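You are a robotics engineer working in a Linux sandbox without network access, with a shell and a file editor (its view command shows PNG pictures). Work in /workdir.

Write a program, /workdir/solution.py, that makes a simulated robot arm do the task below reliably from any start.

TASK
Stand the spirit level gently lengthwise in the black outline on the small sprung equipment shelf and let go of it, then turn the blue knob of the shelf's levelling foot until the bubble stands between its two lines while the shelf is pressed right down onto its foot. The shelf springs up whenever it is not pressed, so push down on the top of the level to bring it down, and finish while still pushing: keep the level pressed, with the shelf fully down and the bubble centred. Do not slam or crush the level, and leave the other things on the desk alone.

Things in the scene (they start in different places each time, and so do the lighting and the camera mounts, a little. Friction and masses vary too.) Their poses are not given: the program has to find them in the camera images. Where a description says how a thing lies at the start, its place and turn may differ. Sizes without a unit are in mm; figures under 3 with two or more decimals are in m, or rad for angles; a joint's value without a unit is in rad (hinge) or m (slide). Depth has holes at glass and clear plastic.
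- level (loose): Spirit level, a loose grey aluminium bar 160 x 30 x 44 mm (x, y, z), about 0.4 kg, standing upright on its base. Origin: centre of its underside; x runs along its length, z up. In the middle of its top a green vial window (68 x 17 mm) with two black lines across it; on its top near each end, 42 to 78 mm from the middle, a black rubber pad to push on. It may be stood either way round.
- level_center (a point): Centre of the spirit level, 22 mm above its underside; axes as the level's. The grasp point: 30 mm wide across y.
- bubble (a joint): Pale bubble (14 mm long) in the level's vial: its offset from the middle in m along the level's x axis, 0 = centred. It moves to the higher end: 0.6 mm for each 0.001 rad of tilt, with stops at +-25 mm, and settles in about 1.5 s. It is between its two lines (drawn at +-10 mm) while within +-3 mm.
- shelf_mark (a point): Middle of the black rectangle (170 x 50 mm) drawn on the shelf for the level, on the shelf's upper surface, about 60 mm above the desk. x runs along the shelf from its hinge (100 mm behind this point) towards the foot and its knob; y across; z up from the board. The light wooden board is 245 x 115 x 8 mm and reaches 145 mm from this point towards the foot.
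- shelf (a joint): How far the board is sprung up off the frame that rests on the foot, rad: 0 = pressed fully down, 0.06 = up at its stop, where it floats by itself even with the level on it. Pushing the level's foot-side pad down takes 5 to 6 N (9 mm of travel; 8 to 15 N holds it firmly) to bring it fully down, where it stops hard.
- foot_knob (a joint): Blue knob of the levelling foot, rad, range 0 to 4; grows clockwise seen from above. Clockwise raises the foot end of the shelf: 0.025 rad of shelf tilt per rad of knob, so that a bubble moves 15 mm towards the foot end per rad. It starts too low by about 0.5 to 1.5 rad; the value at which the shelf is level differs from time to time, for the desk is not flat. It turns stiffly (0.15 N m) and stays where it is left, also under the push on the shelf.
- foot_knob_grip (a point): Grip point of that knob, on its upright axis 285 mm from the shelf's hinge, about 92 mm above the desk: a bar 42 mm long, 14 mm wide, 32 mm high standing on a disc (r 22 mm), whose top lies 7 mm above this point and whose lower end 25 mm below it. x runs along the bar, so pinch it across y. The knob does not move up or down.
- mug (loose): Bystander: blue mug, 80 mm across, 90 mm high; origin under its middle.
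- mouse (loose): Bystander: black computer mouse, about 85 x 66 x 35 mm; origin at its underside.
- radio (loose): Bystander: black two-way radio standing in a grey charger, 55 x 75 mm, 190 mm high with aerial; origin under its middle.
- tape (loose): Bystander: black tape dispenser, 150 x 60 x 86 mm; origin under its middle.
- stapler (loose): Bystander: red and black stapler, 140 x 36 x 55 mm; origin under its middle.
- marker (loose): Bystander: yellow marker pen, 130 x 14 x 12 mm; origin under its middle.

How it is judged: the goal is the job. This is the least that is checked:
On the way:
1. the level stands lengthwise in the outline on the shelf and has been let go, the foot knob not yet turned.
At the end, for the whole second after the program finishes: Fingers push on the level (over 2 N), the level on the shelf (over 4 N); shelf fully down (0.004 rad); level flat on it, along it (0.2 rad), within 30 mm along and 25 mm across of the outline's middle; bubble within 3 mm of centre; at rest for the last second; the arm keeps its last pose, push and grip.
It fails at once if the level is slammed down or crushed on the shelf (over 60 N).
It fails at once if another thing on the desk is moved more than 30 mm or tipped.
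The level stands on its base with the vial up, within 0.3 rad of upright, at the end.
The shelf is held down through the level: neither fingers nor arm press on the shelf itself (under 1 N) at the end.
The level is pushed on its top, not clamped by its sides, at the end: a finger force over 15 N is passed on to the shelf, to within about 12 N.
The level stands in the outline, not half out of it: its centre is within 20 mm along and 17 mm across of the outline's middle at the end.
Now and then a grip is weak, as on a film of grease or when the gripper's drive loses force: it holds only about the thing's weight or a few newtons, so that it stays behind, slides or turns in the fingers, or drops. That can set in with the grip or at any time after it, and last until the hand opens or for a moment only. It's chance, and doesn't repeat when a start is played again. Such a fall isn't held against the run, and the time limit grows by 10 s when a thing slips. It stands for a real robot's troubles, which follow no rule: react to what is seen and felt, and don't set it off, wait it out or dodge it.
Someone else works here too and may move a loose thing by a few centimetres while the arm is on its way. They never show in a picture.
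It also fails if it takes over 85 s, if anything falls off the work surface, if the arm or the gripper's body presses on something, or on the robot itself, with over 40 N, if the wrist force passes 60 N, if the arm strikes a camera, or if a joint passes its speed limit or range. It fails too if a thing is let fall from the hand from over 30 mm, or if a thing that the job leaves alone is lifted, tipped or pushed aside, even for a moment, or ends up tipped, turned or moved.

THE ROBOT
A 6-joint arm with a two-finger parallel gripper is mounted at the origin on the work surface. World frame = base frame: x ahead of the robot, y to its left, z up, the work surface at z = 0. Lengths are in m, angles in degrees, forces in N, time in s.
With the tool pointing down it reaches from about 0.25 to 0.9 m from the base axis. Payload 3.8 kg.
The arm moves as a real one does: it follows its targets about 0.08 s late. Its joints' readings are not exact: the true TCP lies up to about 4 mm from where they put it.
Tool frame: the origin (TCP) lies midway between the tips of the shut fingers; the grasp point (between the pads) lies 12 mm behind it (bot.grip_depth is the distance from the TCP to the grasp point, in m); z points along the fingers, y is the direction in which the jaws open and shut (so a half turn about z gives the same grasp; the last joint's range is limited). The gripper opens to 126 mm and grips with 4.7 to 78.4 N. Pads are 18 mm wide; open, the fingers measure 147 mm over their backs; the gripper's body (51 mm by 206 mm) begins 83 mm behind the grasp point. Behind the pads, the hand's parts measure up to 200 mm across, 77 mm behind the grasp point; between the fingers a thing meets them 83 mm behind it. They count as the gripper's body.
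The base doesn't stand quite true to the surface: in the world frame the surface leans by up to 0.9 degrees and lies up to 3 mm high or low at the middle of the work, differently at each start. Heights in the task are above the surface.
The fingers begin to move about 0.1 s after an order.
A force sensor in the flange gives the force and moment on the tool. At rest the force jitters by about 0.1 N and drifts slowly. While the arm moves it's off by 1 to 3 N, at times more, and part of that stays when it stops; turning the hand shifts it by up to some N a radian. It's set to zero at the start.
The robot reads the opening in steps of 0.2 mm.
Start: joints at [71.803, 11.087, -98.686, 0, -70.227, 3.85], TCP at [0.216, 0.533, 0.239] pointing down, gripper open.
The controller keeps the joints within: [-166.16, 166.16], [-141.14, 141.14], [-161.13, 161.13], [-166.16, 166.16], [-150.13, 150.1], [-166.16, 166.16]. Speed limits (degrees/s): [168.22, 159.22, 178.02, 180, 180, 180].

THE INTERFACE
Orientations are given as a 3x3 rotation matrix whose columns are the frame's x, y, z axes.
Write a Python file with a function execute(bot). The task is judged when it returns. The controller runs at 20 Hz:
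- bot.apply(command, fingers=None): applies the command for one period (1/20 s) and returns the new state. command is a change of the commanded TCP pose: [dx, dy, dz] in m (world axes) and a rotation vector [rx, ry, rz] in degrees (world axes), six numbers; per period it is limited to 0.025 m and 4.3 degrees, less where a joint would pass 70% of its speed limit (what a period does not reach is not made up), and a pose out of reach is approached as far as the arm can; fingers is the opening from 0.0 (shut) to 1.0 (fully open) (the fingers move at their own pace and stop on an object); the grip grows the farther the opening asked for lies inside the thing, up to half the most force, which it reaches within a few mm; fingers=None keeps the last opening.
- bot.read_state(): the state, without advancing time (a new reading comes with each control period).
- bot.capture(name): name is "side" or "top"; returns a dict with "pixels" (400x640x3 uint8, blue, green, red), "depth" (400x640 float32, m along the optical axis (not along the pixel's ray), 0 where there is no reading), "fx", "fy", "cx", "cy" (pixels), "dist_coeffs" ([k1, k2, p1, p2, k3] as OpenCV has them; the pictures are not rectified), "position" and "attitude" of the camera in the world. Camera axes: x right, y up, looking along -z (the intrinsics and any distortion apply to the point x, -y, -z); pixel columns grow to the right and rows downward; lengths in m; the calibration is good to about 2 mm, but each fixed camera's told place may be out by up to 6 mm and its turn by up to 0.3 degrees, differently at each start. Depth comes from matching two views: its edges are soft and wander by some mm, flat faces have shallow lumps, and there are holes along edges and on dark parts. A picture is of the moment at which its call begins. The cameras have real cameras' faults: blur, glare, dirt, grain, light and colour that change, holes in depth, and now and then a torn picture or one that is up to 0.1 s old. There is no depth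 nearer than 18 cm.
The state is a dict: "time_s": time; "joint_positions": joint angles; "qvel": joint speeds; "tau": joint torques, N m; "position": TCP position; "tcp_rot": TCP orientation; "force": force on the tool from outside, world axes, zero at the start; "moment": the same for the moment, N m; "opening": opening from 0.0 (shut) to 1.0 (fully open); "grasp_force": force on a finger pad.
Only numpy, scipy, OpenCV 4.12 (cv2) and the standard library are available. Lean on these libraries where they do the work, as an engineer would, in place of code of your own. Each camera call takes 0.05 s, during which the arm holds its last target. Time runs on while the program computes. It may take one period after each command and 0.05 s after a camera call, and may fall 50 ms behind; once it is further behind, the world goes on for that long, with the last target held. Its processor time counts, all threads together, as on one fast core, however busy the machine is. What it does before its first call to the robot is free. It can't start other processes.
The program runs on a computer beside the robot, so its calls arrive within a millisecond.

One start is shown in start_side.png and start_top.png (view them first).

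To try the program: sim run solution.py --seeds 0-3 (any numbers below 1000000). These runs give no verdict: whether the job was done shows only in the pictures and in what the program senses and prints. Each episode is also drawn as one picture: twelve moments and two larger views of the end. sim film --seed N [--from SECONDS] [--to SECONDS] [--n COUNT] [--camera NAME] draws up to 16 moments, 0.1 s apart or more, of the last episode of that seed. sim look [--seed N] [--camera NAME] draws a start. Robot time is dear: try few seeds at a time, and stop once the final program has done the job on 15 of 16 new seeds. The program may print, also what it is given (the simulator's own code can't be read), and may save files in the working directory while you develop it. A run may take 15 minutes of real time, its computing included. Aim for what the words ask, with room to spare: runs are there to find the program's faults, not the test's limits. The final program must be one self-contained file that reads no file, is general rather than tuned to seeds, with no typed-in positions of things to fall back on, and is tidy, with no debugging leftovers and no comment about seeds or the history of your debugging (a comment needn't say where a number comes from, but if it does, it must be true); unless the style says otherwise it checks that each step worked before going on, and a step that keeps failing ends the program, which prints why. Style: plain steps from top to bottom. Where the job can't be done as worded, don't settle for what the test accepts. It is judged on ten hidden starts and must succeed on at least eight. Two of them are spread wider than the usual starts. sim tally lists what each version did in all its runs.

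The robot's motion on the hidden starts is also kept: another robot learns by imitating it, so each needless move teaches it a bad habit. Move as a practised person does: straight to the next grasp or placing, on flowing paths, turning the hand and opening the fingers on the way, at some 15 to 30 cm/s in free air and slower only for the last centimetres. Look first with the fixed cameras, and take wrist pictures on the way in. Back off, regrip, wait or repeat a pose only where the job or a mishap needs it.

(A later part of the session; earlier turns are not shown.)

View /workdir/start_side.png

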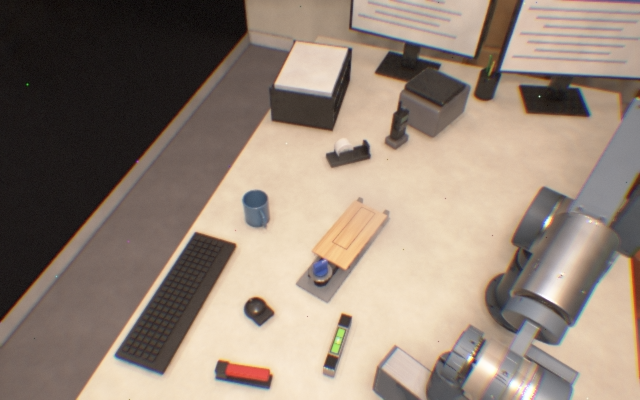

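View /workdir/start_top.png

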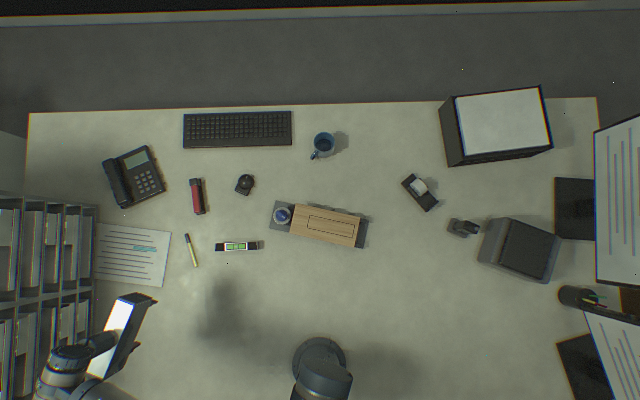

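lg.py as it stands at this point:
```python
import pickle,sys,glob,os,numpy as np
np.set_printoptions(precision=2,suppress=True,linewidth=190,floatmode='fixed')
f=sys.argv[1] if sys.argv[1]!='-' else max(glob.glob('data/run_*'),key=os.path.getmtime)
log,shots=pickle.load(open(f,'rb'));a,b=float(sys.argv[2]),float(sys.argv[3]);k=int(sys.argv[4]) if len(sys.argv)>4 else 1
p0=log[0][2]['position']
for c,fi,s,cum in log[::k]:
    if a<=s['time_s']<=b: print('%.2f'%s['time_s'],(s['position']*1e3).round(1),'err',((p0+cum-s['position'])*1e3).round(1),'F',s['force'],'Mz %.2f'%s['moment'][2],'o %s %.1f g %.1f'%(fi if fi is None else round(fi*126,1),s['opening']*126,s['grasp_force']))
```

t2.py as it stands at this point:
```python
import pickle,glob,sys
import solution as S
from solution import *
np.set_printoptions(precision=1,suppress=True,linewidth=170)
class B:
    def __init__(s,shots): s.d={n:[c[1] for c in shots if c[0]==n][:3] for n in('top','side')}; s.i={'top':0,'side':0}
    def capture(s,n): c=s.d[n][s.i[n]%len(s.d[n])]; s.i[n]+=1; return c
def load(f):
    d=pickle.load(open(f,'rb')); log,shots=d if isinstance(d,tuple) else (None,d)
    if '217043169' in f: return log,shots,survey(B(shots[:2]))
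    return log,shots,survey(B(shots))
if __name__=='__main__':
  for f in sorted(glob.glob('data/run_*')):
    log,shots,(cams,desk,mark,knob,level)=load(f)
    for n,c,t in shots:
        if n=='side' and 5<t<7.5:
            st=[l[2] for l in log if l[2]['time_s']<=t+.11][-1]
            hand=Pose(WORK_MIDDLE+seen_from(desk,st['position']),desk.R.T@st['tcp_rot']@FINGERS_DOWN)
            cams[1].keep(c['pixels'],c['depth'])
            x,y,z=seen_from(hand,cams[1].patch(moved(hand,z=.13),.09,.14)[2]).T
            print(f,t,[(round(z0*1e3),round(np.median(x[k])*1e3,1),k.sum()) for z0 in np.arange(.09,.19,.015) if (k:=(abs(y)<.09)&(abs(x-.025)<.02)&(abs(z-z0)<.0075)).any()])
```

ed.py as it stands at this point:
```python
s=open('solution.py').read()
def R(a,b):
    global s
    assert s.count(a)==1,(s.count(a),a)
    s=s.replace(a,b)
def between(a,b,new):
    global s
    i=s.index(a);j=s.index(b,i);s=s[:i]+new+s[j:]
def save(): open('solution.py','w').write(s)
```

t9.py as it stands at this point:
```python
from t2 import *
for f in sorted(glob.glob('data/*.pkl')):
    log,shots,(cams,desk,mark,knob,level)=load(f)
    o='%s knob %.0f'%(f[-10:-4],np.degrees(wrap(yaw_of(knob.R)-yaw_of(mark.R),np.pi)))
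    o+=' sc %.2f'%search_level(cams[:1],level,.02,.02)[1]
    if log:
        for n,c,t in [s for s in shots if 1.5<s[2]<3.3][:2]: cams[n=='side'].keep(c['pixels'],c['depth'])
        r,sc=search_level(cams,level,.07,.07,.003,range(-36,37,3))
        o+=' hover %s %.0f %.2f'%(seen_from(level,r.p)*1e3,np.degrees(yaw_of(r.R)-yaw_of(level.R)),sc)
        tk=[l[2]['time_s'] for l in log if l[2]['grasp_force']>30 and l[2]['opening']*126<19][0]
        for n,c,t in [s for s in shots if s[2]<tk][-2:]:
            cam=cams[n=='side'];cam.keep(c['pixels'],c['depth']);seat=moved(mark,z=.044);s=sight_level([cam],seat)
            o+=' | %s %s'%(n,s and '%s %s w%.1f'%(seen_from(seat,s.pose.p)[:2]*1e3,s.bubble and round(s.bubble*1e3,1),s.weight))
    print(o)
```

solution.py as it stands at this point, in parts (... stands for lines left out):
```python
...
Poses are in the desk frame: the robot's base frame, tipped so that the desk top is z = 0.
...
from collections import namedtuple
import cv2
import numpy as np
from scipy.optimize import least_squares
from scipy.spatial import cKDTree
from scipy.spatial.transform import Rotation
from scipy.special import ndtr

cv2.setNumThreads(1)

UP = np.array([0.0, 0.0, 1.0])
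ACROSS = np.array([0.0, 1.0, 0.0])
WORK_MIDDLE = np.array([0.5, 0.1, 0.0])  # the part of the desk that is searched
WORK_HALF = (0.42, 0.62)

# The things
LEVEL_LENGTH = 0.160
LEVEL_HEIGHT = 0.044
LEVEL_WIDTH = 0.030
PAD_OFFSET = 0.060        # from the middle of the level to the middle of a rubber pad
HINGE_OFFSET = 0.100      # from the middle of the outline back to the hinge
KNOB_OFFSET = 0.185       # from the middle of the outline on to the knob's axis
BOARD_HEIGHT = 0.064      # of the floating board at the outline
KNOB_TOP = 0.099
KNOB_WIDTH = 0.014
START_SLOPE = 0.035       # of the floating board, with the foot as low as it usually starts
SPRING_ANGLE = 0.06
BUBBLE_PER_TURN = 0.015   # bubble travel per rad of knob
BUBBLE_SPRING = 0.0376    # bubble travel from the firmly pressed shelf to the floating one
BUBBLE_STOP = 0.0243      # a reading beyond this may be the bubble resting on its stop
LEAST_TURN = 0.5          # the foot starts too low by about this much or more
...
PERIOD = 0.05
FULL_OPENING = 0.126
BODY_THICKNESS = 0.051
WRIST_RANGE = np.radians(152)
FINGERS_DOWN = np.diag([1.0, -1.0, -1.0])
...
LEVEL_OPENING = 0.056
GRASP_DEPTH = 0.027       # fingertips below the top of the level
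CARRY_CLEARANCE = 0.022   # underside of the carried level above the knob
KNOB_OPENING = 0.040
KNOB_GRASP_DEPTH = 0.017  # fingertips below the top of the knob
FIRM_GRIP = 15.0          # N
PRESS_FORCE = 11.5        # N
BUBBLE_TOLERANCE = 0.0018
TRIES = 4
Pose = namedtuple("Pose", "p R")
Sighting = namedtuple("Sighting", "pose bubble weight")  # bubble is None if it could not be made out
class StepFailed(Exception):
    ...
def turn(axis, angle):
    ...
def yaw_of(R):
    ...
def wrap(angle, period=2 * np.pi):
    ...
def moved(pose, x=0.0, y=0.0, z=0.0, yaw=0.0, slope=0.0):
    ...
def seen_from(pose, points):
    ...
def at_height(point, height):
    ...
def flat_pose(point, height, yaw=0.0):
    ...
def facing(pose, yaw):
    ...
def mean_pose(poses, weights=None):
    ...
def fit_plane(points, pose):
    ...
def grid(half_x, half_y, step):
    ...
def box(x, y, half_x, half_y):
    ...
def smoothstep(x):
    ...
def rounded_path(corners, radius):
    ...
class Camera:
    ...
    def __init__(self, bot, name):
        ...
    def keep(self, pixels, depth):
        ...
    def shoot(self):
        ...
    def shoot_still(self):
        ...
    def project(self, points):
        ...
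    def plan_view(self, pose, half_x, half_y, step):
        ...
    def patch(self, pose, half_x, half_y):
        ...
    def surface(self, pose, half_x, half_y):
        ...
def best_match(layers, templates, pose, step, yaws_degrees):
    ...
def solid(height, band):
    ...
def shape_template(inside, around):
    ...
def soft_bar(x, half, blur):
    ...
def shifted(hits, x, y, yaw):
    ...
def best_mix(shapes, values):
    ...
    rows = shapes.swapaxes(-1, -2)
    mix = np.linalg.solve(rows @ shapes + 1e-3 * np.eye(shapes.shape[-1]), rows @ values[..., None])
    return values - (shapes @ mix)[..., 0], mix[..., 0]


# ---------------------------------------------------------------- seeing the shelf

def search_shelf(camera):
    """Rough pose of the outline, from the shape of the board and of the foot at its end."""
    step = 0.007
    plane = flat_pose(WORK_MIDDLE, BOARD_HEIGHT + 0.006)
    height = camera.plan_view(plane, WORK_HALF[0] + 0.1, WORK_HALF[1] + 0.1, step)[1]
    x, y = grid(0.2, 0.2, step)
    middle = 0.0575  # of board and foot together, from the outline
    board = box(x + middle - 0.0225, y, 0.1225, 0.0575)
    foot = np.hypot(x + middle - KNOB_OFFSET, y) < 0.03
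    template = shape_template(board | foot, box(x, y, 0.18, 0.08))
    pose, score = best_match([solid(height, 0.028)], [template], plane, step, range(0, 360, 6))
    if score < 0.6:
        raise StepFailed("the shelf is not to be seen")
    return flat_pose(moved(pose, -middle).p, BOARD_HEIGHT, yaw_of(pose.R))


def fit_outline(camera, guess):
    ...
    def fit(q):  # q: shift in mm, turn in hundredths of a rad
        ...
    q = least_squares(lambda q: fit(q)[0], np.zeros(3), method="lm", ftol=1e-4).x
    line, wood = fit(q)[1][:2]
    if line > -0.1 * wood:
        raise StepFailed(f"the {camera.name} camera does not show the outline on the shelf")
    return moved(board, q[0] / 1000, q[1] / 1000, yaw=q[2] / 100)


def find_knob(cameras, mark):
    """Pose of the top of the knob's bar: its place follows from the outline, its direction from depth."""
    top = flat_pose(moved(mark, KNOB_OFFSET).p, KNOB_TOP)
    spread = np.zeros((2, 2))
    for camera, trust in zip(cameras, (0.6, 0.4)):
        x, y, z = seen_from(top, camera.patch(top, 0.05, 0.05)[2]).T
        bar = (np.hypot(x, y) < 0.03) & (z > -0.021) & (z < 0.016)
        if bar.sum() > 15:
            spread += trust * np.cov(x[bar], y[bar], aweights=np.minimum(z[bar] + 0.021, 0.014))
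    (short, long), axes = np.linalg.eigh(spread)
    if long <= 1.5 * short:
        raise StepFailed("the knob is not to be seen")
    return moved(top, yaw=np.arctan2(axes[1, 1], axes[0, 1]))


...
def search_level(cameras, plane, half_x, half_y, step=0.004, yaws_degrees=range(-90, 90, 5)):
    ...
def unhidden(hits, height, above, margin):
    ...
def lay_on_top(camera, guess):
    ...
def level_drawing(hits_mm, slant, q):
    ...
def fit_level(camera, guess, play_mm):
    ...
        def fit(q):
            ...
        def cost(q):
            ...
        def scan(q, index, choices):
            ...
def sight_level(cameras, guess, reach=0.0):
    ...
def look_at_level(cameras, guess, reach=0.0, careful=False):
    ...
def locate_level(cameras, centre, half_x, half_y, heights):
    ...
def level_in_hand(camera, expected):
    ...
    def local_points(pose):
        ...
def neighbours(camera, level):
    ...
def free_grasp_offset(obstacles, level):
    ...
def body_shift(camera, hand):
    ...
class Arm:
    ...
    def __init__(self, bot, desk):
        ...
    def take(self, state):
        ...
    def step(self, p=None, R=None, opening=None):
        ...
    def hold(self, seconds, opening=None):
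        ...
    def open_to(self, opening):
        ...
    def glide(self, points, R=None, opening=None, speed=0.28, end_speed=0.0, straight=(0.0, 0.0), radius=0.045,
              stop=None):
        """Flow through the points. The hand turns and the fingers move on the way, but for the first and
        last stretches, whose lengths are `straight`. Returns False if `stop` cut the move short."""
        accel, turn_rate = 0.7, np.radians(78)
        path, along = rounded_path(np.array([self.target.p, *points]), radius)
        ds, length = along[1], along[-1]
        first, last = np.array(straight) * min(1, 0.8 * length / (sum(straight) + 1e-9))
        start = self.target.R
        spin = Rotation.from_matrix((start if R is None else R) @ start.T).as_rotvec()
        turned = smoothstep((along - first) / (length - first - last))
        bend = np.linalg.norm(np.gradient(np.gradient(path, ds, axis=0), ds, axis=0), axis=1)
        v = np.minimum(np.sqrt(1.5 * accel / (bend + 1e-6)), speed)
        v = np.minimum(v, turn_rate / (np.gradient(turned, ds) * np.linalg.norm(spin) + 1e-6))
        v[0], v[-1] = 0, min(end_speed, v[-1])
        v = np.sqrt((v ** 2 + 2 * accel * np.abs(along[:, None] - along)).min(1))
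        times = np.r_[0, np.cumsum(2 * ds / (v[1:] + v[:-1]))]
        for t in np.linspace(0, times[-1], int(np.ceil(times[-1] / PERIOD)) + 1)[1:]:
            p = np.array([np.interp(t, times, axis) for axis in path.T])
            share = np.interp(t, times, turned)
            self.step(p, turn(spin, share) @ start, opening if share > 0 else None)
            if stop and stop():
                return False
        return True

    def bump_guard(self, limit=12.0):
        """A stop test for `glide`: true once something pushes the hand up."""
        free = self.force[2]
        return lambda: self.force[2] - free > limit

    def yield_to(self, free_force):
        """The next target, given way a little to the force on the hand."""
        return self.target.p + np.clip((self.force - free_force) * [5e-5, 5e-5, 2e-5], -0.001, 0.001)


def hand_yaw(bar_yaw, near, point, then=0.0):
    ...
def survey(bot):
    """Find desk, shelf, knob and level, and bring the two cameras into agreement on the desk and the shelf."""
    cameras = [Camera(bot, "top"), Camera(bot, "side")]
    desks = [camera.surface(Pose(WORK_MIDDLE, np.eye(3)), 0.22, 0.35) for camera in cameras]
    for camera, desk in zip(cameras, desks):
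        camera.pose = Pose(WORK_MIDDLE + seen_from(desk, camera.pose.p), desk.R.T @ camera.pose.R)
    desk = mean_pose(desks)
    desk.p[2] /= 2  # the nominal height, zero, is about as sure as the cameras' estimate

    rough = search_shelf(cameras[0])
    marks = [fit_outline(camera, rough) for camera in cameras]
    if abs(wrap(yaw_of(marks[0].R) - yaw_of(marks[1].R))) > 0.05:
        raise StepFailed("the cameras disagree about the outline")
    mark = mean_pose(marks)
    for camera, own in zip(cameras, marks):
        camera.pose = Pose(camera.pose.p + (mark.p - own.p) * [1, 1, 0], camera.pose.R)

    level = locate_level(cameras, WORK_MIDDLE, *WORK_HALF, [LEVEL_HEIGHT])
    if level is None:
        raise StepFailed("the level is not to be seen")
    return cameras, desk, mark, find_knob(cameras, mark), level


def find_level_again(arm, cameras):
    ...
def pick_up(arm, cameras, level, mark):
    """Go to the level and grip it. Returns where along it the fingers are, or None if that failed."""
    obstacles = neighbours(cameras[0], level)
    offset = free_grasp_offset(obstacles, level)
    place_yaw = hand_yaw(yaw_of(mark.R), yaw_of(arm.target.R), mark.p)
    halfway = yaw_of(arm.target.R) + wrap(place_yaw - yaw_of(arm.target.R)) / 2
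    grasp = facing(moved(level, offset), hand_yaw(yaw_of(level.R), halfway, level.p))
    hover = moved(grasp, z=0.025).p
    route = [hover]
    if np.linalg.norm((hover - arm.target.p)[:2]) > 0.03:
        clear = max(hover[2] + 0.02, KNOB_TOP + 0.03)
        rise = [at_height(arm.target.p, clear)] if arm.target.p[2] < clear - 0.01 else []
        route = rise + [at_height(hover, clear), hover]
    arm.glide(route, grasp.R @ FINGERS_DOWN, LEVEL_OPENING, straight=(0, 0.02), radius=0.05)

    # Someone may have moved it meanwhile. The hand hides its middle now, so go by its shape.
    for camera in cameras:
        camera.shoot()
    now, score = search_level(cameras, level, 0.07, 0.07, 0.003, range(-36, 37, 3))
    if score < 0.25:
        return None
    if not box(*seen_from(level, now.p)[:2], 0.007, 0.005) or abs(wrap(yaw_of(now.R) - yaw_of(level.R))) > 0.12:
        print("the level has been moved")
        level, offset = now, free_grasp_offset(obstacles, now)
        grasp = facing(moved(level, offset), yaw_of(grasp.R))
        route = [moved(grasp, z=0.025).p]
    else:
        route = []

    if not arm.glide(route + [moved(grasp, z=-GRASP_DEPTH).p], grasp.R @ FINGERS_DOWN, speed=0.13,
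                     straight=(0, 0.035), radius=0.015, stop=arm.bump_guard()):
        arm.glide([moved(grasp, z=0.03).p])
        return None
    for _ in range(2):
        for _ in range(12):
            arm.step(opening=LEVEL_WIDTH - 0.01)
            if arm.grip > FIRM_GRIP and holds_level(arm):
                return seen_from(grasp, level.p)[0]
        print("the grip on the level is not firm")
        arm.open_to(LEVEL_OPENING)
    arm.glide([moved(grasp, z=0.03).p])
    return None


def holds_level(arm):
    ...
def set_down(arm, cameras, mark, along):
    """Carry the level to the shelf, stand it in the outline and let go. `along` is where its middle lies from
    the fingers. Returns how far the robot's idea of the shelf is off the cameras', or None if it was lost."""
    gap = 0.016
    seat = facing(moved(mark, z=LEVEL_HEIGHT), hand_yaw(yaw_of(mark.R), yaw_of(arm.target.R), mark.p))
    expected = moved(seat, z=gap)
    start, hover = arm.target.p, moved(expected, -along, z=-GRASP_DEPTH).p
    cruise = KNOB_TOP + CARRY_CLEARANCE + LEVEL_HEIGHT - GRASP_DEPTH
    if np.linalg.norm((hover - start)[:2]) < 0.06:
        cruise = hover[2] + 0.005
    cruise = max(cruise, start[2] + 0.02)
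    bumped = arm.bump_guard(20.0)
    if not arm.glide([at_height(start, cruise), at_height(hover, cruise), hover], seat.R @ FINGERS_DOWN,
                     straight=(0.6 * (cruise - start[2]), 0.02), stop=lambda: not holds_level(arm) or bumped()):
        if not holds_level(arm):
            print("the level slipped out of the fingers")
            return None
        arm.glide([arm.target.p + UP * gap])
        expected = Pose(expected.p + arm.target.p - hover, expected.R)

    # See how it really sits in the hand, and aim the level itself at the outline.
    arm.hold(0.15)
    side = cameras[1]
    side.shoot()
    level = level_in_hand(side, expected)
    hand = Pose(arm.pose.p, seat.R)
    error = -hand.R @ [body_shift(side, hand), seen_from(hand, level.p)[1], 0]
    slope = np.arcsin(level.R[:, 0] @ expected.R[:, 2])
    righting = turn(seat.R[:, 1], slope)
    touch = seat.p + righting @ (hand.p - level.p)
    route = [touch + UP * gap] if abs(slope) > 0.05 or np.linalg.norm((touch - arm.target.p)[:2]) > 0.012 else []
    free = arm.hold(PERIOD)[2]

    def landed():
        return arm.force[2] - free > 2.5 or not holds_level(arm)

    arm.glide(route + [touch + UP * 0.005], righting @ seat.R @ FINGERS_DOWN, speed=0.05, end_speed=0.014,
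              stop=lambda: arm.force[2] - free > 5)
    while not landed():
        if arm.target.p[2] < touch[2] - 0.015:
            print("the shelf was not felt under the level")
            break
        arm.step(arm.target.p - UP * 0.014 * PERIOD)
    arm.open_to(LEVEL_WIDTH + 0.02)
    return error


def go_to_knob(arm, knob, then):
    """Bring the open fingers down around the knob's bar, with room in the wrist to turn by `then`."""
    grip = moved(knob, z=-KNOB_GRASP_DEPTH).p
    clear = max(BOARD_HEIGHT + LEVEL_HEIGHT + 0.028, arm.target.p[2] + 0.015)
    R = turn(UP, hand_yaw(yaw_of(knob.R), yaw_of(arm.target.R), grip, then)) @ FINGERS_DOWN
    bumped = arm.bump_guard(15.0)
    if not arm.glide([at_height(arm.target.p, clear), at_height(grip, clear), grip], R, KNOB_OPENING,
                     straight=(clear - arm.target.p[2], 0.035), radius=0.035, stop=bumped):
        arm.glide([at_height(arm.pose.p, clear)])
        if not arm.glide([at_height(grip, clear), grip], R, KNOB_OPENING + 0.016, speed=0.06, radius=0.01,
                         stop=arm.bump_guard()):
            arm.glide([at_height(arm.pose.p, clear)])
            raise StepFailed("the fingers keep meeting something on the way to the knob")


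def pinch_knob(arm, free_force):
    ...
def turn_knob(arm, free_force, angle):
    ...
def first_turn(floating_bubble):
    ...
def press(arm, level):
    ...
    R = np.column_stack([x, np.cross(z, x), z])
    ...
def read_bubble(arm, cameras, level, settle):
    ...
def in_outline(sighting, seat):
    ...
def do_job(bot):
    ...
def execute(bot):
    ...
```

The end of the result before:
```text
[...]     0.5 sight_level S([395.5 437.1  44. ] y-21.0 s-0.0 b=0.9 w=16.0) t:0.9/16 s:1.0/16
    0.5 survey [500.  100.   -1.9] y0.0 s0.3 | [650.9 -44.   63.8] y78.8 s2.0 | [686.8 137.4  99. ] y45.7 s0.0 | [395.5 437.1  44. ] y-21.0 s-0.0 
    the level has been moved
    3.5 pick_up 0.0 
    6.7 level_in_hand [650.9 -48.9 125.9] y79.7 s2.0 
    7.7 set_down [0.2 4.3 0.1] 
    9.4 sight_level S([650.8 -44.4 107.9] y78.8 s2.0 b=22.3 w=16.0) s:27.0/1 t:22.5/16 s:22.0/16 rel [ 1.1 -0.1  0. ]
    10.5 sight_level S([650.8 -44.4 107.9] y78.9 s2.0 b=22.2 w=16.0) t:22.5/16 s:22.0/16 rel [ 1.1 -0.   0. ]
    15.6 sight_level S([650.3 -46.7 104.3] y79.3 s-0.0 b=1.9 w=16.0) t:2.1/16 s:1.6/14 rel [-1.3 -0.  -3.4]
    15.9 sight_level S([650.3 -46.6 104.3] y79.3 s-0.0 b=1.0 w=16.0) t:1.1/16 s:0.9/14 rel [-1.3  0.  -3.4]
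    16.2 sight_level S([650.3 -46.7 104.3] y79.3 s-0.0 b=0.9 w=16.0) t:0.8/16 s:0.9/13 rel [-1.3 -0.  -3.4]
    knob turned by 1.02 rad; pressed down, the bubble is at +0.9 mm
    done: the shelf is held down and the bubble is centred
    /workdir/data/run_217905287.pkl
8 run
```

```bash
cd /workdir; python3 lg.py data/run_217875141.pkl 2.0 3.3
cat > t10.py <<'E'
from t2 import *
log,shots,(cams,desk,mark,knob,level)=load('data/run_217875141.pkl')
r0=[c.plan_view(level,.2,.08,.0005)[0] for c in cams]
for n,c,t in shots[6:8]: cams[n=='side'].keep(c['pixels'],c['depth'])
r1=[c.plan_view(level,.2,.08,.0005)[0] for c in cams]
r,sc=search_level(cams,level,.07,.07,.003,range(-36,37,3));print(seen_from(level,r.p)*1e3,np.degrees(yaw_of(r.R)-yaw_of(level.R)),sc)
r2=[cv2.applyColorMap(np.clip(np.nan_to_num(c.plan_view(level,.2,.08,.0005)[1],nan=-1)/.1*255+128,0,255).astype('u1'),2) for c in cams]
log,shots,(cams,desk,mark,knob,level)=load('data/run_217916312.pkl')
r3=[c.plan_view(mark,.2,.08,.0005)[0] for c in cams]
for i in r3: cv2.rectangle(i,(400-170,110),(570,210),(0,0,255))
cv2.imwrite('pics/z.png',np.vstack([np.hstack(r) for r in(r0,r1,r2,r3)]).astype('u1'))
E
python3 t10.py
```

View /workdir/pics/z.png

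```text
2.03 [357.70 293.40 108.80] err [ -0.30  -4.60 -20.20] F [2.54 0.46 0.36] Mz 0.04 o 56.0 56.1 g 0.0
2.08 [358.50 290.60  98.30] err [ -0.80  -2.40 -17.20] F [ 1.77  0.07 -0.47] Mz 0.03 o 56.0 56.1 g 0.0
2.13 [358.30 289.10  89.10] err [ -0.70  -1.00 -13.90] F [ 1.95  0.01 -0.72] Mz 0.02 o 56.0 56.1 g 0.0
2.18 [358.00 288.60  81.80] err [ -0.30  -0.60 -10.80] F [ 1.49  0.24 -0.67] Mz 0.04 o 56.0 56.1 g 0.0
2.23 [357.90 288.50  76.30] err [-0.20 -0.50 -7.50] F [ 1.10  0.70 -0.46] Mz 0.03 o 56.0 56.1 g 0.0
2.28 [358.20 288.10  72.60] err [-0.50 -0.10 -5.00] F [ 1.50  0.13 -0.40] Mz 0.02 o 56.0 56.1 g 0.0
2.43 [358.60 287.90  69.50] err [-0.10  0.10 -1.90] F [0.91 0.58 0.00] Mz 0.02 o None 56.1 g 0.0
2.48 [358.60 287.80  69.30] err [ 2.50  0.10 -1.70] F [1.01 0.42 0.76] Mz 0.02 o None 56.1 g 0.0
2.53 [358.50 287.30  68.40] err [ 6.90  0.40 -0.80] F [ 0.31  0.21 -0.40] Mz 0.02 o None 56.1 g 0.0
2.58 [360.30 286.70  67.30] err [11.10  0.80  0.20] F [-1.41  0.47 -0.18] Mz 0.02 o None 56.1 g 0.0
2.63 [365.20 286.80  66.80] err [12.70  0.50  0.70] F [ 0.00 -0.04 -0.39] Mz 0.02 o None 56.1 g 0.0
2.68 [372.40 287.50  66.80] err [12.00 -0.50  0.70] F [ 1.01 -0.17 -0.59] Mz 0.02 o None 56.1 g 0.0
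2.73 [380.30 288.20  67.00] err [10.50 -1.50  0.60] F [ 0.78 -0.60 -0.41] Mz 0.01 o None 56.1 g 0.0
2.78 [387.90 288.60  67.10] err [ 9.40 -2.10  0.50] F [ 1.61  1.58 -1.10] Mz 0.03 o None 56.1 g 0.0
2.83 [394.60 288.30  67.00] err [ 9.10 -2.00  0.20] F [ 0.67  0.58 -0.88] Mz 0.01 o None 56.1 g 0.0
2.88 [401.20 288.00  66.70] err [ 8.20 -2.00 -1.60] F [ 1.73  0.87 -0.04] Mz 0.05 o None 56.1 g 0.0
2.93 [407.20 287.80  65.70] err [ 5.60 -2.00 -4.50] F [3.21 1.01 1.77] Mz 0.04 o None 56.1 g 0.0
2.98 [411.30 286.80  63.10] err [ 3.20 -1.00 -7.90] F [1.47 0.65 1.96] Mz 0.04 o None 56.1 g 0.0
3.03 [414.00 286.10  58.50] err [ 0.60 -0.50 -9.70] F [2.35 0.52 1.50] Mz 0.04 o None 56.1 g 0.0
3.08 [415.50 286.30  52.30] err [ -0.80  -0.70 -10.00] F [1.24 0.38 0.36] Mz 0.04 o None 56.1 g 0.0
3.13 [416.80 287.30  46.30] err [ -2.10  -1.70 -10.50] F [1.08 1.41 0.52] Mz 0.04 o None 56.1 g 0.0
[ 3. 57.  0.] 5.999999999999996 0.5090782642364502
```

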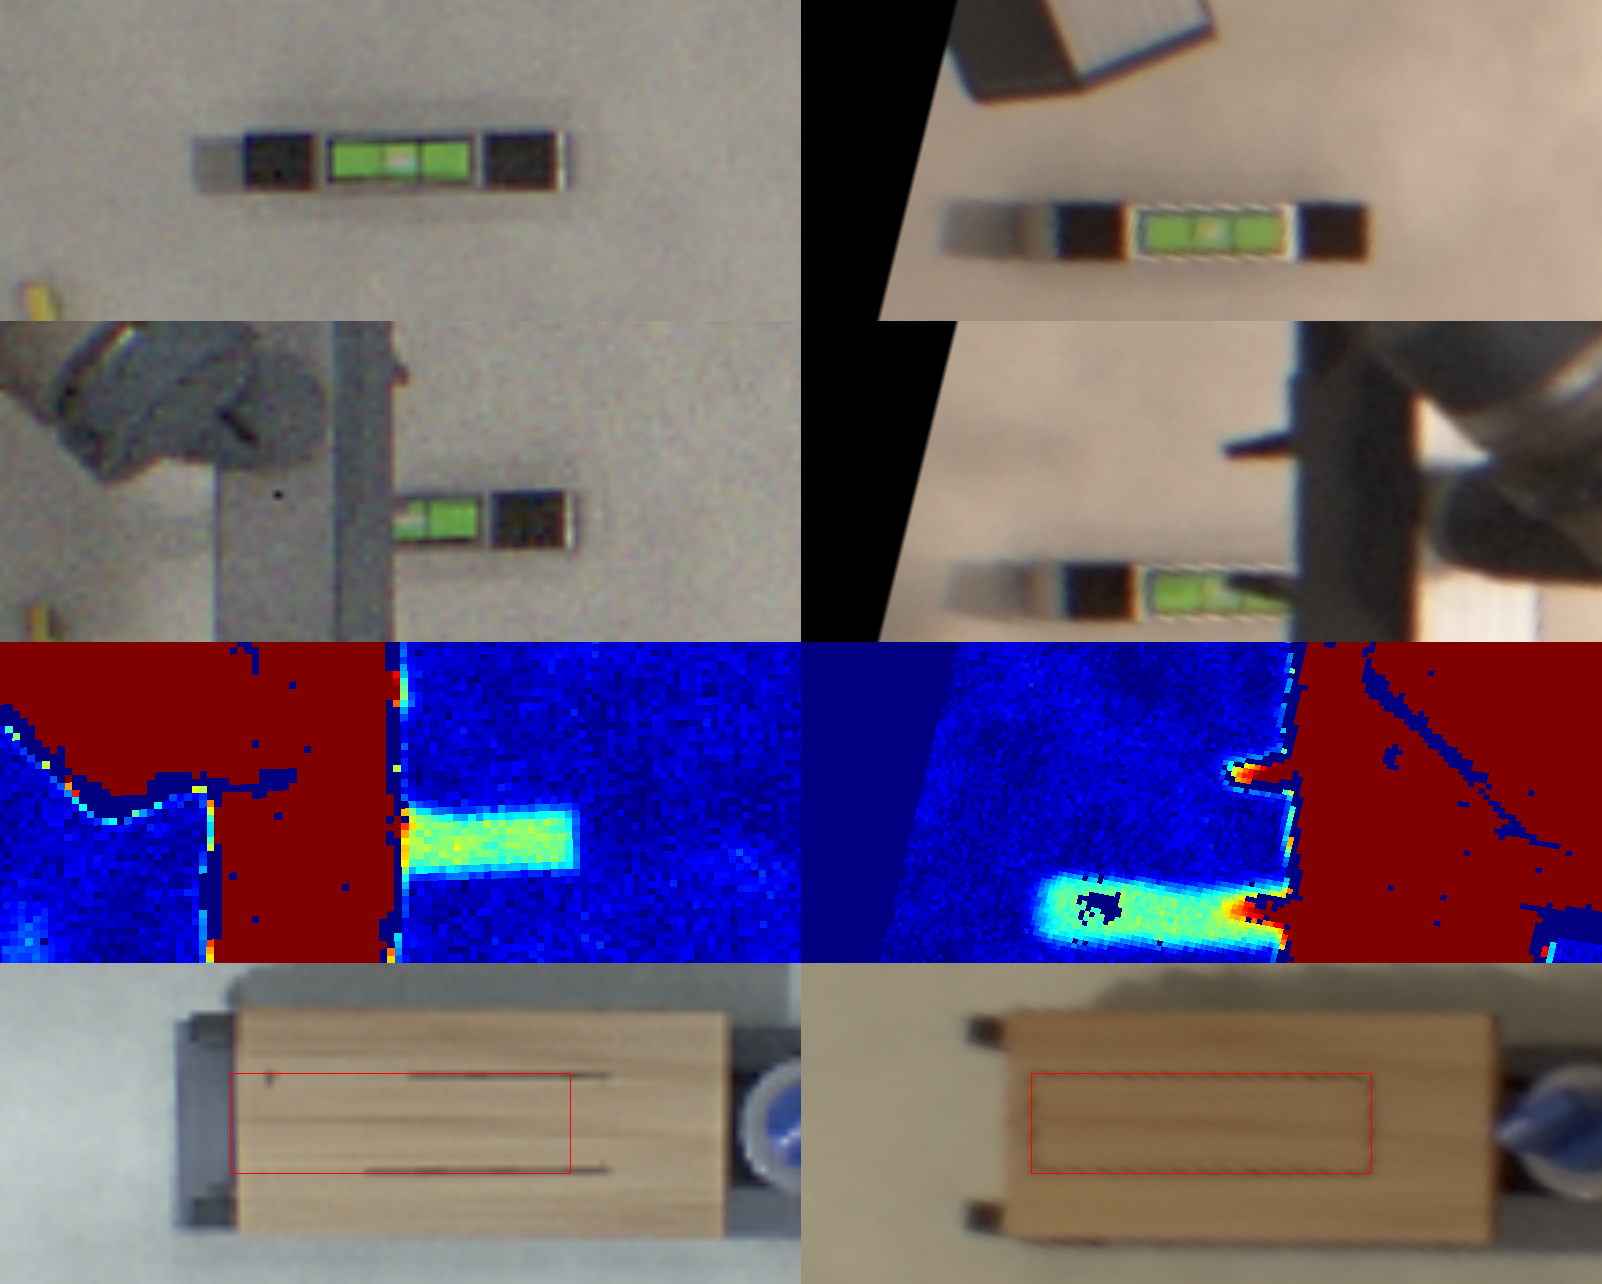

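```bash
cd /workdir; cat > e6.py <<'E'
from ed import *
between("def search_shelf","def find_knob",'''def on_board(x, y, margin=0.0):
    """Which points, given from the middle of the board, lie on it."""
    return box(x, y, 0.1225 + margin, 0.0575 + margin)


def search_shelf(camera, plane, half_x, half_y, step, yaws_degrees):
    """Rough pose of the board's middle, from the shape of the board and of the foot at its end."""
    height = camera.plan_view(plane, half_x + 0.22, half_y + 0.22, step)[1]
    x, y = grid(0.22, 0.22, step)
    foot = np.hypot(x + BOARD_MIDDLE - KNOB_OFFSET, y) < 0.03
    template = shape_template(on_board(x, y) | foot, box(x - 0.03, y, 0.175, 0.08))
    pose, score = best_match([solid(height, 0.028)], [template], plane, step, yaws_degrees)
    if score < 0.6:
        raise StepFailed(f"the {camera.name} camera does not show the shelf")
    return pose


def fit_outline(camera, rough):
    """Exact pose of the outline. Its thin line can drop out of a picture, so the board's edges count too."""
    rough = search_shelf(camera, rough, 0.028, 0.028, 0.004, range(-6, 7, 2))
    height = camera.surface(moved(rough, -BOARD_MIDDLE), 0.085, 0.04).p[2]
    board = moved(flat_pose(moved(rough, -BOARD_MIDDLE).p, height, yaw_of(rough.R)), slope=START_SLOPE)
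    board = moved(board, BOARD_MIDDLE)

    step = 0.0012
    colour = np.log(camera.plan_view(board, 0.142, 0.142, step)[0] + 15)
    colour = cv2.GaussianBlur(colour, (0, 0), 1)
    lines = cv2.morphologyEx(colour[..., 1], cv2.MORPH_BLACKHAT, np.ones((9, 9)))
    wood = colour[..., 2] - colour[..., 0]
    inner = np.median(wood[len(wood) // 2 - 30:len(wood) // 2 + 30, len(wood) // 2 - 30:len(wood) // 2 + 30])
    x, y = grid(0.132, 0.132, step)
    outline = box(x + BOARD_MIDDLE, y, 0.0862, 0.0262) & ~box(x + BOARD_MIDDLE, y, 0.0838, 0.0238)
    outline = outline * np.where(np.abs(y) < 0.023, 3, 1)
    border = np.where(on_board(x, y), 1, -1) * (on_board(x, y, 0.006) & ~on_board(x, y, -0.006))
    border = border * np.where(np.abs(y) < 0.05, 2, 1)
    board, _ = best_match([np.minimum(lines, 0.25), np.minimum(wood, inner)],
                          [outline / outline.sum(), 2 * border / np.abs(border).sum()],
                          board, step, np.arange(-3.5, 3.6, 0.5))
    return moved(board, -BOARD_MIDDLE)


''')
R("    inner = np.median(wood[len(wood) // 2 - 30:len(wood) // 2 + 30, len(wood) // 2 - 30:len(wood) // 2 + 30])\n","    wood = np.minimum(wood, np.median(wood[box(*grid(0.142, 0.142, step), 0.1, 0.04)]))\n")
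R("np.minimum(lines, 0.25), np.minimum(wood, inner)]","np.minimum(lines, 0.25), wood]")
R("BOARD_HEIGHT = 0.064 ","BOARD_MIDDLE = 0.0225     # from the middle of the outline on to the middle of the board\nBOARD_HEIGHT = 0.064 ")
R("rough = search_shelf(cameras[0])","rough = search_shelf(cameras[0], flat_pose(WORK_MIDDLE, BOARD_HEIGHT + 0.004), 0.32, 0.52, 0.008, range(0, 360, 6))")
R("0.32, 0.52, 0.008, range(0, 360, 6))","*WORK_HALF,\n                         0.008, range(0, 360, 6))")
R("WORK_HALF = (0.42, 0.62)","WORK_HALF = (0.38, 0.58)")
R('''    if abs(wrap(yaw_of(marks[0].R) - yaw_of(marks[1].R))) > 0.05:''','''    if abs(wrap(yaw_of(marks[0].R) - yaw_of(marks[1].R))) > 0.05 or np.linalg.norm(marks[0].p - marks[1].p) > 0.03:''')
# slow last stretch and recoil
R('''              stop=None):
        """Flow through the points. The hand turns and the fingers move on the way, but for the first and
        last stretches, whose lengths are `straight`. Returns False if `stop` cut the move short."""''','''              creep=0.0, stop=None):
        """Flow through the points. The hand turns and the fingers move on the way, but for the first and
        last stretches, whose lengths are `straight`. The last `creep` of the way is slow enough to stop on
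        a bump. Returns False if `stop` cut the move short."""''')
R("        v[0], v[-1] = 0,","        v = np.where(along > length - creep, np.minimum(v, 0.06), v)\n        v[0], v[-1] = 0,")
R('''    def yield_to(''','''    def recoil(self, height):
        """Take the load off at once after a bump, then rise to the height."""
        self.step(self.target.p + np.clip(self.pose.p + UP * 0.003 - self.target.p, -0.014, 0.014))
        self.glide([at_height(self.target.p, height)])

    def yield_to(''')
R('''speed=0.13,
                     straight=(0, 0.035), radius=0.015, stop=arm.bump_guard()):
        arm.glide([moved(grasp, z=0.03).p])''','''speed=0.15,
                     straight=(0, 0.035), radius=0.015, creep=GRASP_DEPTH + 0.008, stop=arm.bump_guard()):
        arm.recoil(hover[2])''')
R('''radius=0.035, stop=bumped):
        arm.glide([at_height(arm.pose.p, clear)])''','''radius=0.035, creep=KNOB_GRASP_DEPTH + 0.005,
                     stop=bumped):
        arm.recoil(clear)''')
R("            arm.glide([at_height(arm.pose.p, clear)])","            arm.recoil(clear)")
R("        arm.glide([arm.target.p + UP * gap])\n","        arm.recoil(arm.pose.p[2] + gap)\n")
save()
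E
python3 e6.py
cat > t11.py <<'E'
from t2 import *
import time
fo=S.fit_outline;ss=S.search_shelf;L=[]
def ss2(*a): r=ss(*a);L.append(r);return r
def fo2(c,r):
    m=fo(c,r);L.append(m);im=c.plan_view(moved(m,.03),.145,.07,.001)[0].astype('u1').copy()
    cv2.rectangle(im,(30,45),(200,95),(0,0,255));cv2.rectangle(im,(15,12),(260,128),(255,0,0));T.append(im);return m
S.fit_outline=fo2;S.search_shelf=ss2;T=[]
for f in sorted(glob.glob('data/*.pkl')):
    L.clear()
    try: log,shots,(cams,desk,mark,knob,level)=load(f)
    except StepFailed as e: print(f,e);continue
    s=[sight_level([c],level,.04) for c in cams]
    print(f[-10:-4],'depth->colour',*[np.r_[seen_from(L[i+1],moved(L[i],-BOARD_MIDDLE).p)[:2]*1e3,np.degrees(yaw_of(L[i].R)-yaw_of(L[i+1].R))] for i in(1,3)],'s-t',np.r_[seen_from(L[2],L[4].p)*1e3,np.degrees(yaw_of(L[4].R)-yaw_of(L[2].R))],'lvl',all(s) and (s[1].pose.p-s[0].pose.p)[:2]*1e3)
t=time.process_time();survey(B(shots));print(time.process_time()-t)
while len(T)%6:T.append(T[0]*0)
cv2.imwrite('pics/z.png',np.vstack([np.hstack(T[i:i+6]) for i in range(0,len(T),6)]))
E
python3 t11.py
```

View /workdir/pics/z.png

```text
441194 depth->colour [ 1.4 -1.8  1.5] [ 7.4  1.5 -1. ] s-t [ 2.2  1.1 -0.9  0.5] lvl [1.5 0.5]
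444349 depth->colour [-1.  0.  0.] [6.2 4.8 0. ] s-t [-3.2 -0.8 -1.1  0. ] lvl [-3.4 -0.9]
444372 depth->colour [ 1.4  0.2 -0.5] [5.  4.8 0. ] s-t [ 8.5 -1.1  0.3 -0.5] lvl [ 2.8 -3. ]
444619 depth->colour [ 0.2 -1.2  0. ] [7.4 3.6 0. ] s-t [ 4.7 -0.8 -2.   0. ] lvl [-1.7 -0.3]
455305 depth->colour [0.1 1.2 0. ] [7.3 1.2 0. ] s-t [ 4.8  0.4 -0.5  0. ] lvl [-1.1  0.6]
465353 depth->colour [ 0.2 -1.2 -0. ] [-2.2  0.  -0. ] s-t [2.5 2.8 0.  0. ] lvl [ 0.9 -6.5]
711438 depth->colour [-3.5  1.2  0. ] [-3.5  1.2  0. ] s-t [12.1  3.6  0.2  0. ] lvl [-1.8 -6.9]
716810 depth->colour [-3.5  1.4 -0.5] [0.1 3.6 0. ] s-t [ 0.4 -2.3 -0.4 -0.5] lvl [-2.  -2.9]
718908 depth->colour [ 0.2 -0.6  1.5] [ 7.3 -0.3  1. ] s-t [  5.2 -12.1   1.    0.5] lvl [-0.7 -1.1]
728691 depth->colour [ 3.8 -1.7  1.5] [ 1.4 -0.6  1.5] s-t [ 2.5 -5.1 -0.6  0. ] lvl [ 1.5 -7.4]
data/run_217732463.pkl the cameras disagree about the outline
764448 depth->colour [ 2.6 -2.7  1. ] [ 6.2 -1.2  0. ] s-t [-7.9 14.3 -1.3  1. ] lvl [ 1.8 -0.7]
875141 depth->colour [ 4.9 -0.6 -2. ] [4.9 1.2 0. ] s-t [  3.7 -10.7   0.5  -0. ] lvl [-1.3 -2.9]
884811 depth->colour [2.6 1.2 0. ] [ 7.5  5.3 -2. ] s-t [-5.1 -7.3 -0.2  0. ] lvl [-0.8 -1.1]
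886269 depth->colour [ 0.1 -2.4  0. ] [8.5 4.6 1. ] s-t [-0.5  1.2 -2.7 -1. ] lvl [-0.5  1.2]
888615 depth->colour [ 2.6  0.5 -1.5] [ 5.   1.7 -1.5] s-t [ 5.6  2.7 -1.7  0. ] lvl [-0.9 -3. ]
902673 depth->colour [ 2.5 -0.   0. ] [-1.   3.6  0. ] s-t [-4.8  8.1 -0.7  0. ] lvl [-2.  -6.5]
903909 depth->colour [2.6 1.2 0. ] [ 8.6 -1.  -1. ] s-t [ 2.   2.3 -0.7  1. ] lvl [-1.   0.2]
905287 depth->colour [-3.4 -0.   0. ] [4.9 3.6 0. ] s-t [-0.4  0.4  0.7  0. ] lvl [-4.3 -3.8]
916312 depth->colour [ 1.3  0.2 -0.5] [3.7 3.6 0. ] s-t [ 5.5 -7.5 -0.6 -0.5] lvl [-0.8 -1.7]
714596 depth->colour [ 0.1 -1.2  0. ] [1.4 2.4 0. ] s-t [-0.4  8.4 -1.4  0. ] lvl [-0.9 -1.9]
714626 depth->colour [ 0.2  0.4 -1. ] [-1.  -1.6  1. ] s-t [-6.9 -2.6  0.1 -0. ] lvl [ 2.2 -5.7]
728919 depth->colour [ 0.2 -1.2  0. ] [7.4 3.6 0. ] s-t [ 4.8 -0.8 -1.6  0. ] lvl [-1.7 -0.3]
729001 depth->colour [ 1.4 -1.  -0.5] [ 7.4  1.5 -1. ] s-t [ 2.1  1.1 -1.1  0.5] lvl [1.4 0.6]
729025 depth->colour [0.2 0.  0. ] [8.6 4.8 0. ] s-t [-4.4 -0.8 -1.1  0. ] lvl [-3.1  0.2]
729119 depth->colour [5.  1.2 0. ] [ 4.9 -2.1 -1. ] s-t [8.1 3.2 1.6 1. ] lvl [ 3.7 -1.2]
732891 depth->colour [ 1.4  0.2 -0.5] [ 5.2  5.6 -2.5] s-t [ 8.4 -1.1  0.6  0. ] lvl [ 2.7 -2.6]
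732975 depth->colour [ 0.2 -1.2 -0. ] [-2.2  0.  -0. ] s-t [2.6 2.8 0.4 0. ] lvl [ 0.9 -6.4]
733021 depth->colour [3.7 1.2 0. ] [2.5 1.2 0. ] s-t [ 5.2  0.1 -0.3  0. ] lvl [-1.5  0.3]
733213 depth->colour [ 1.4 -1.2 -0. ] [ 7.4  2.4 -0. ] s-t [ 6.2  4.  -2.9  0. ] lvl [-3.  -0.1]
0.37719520000000095
```

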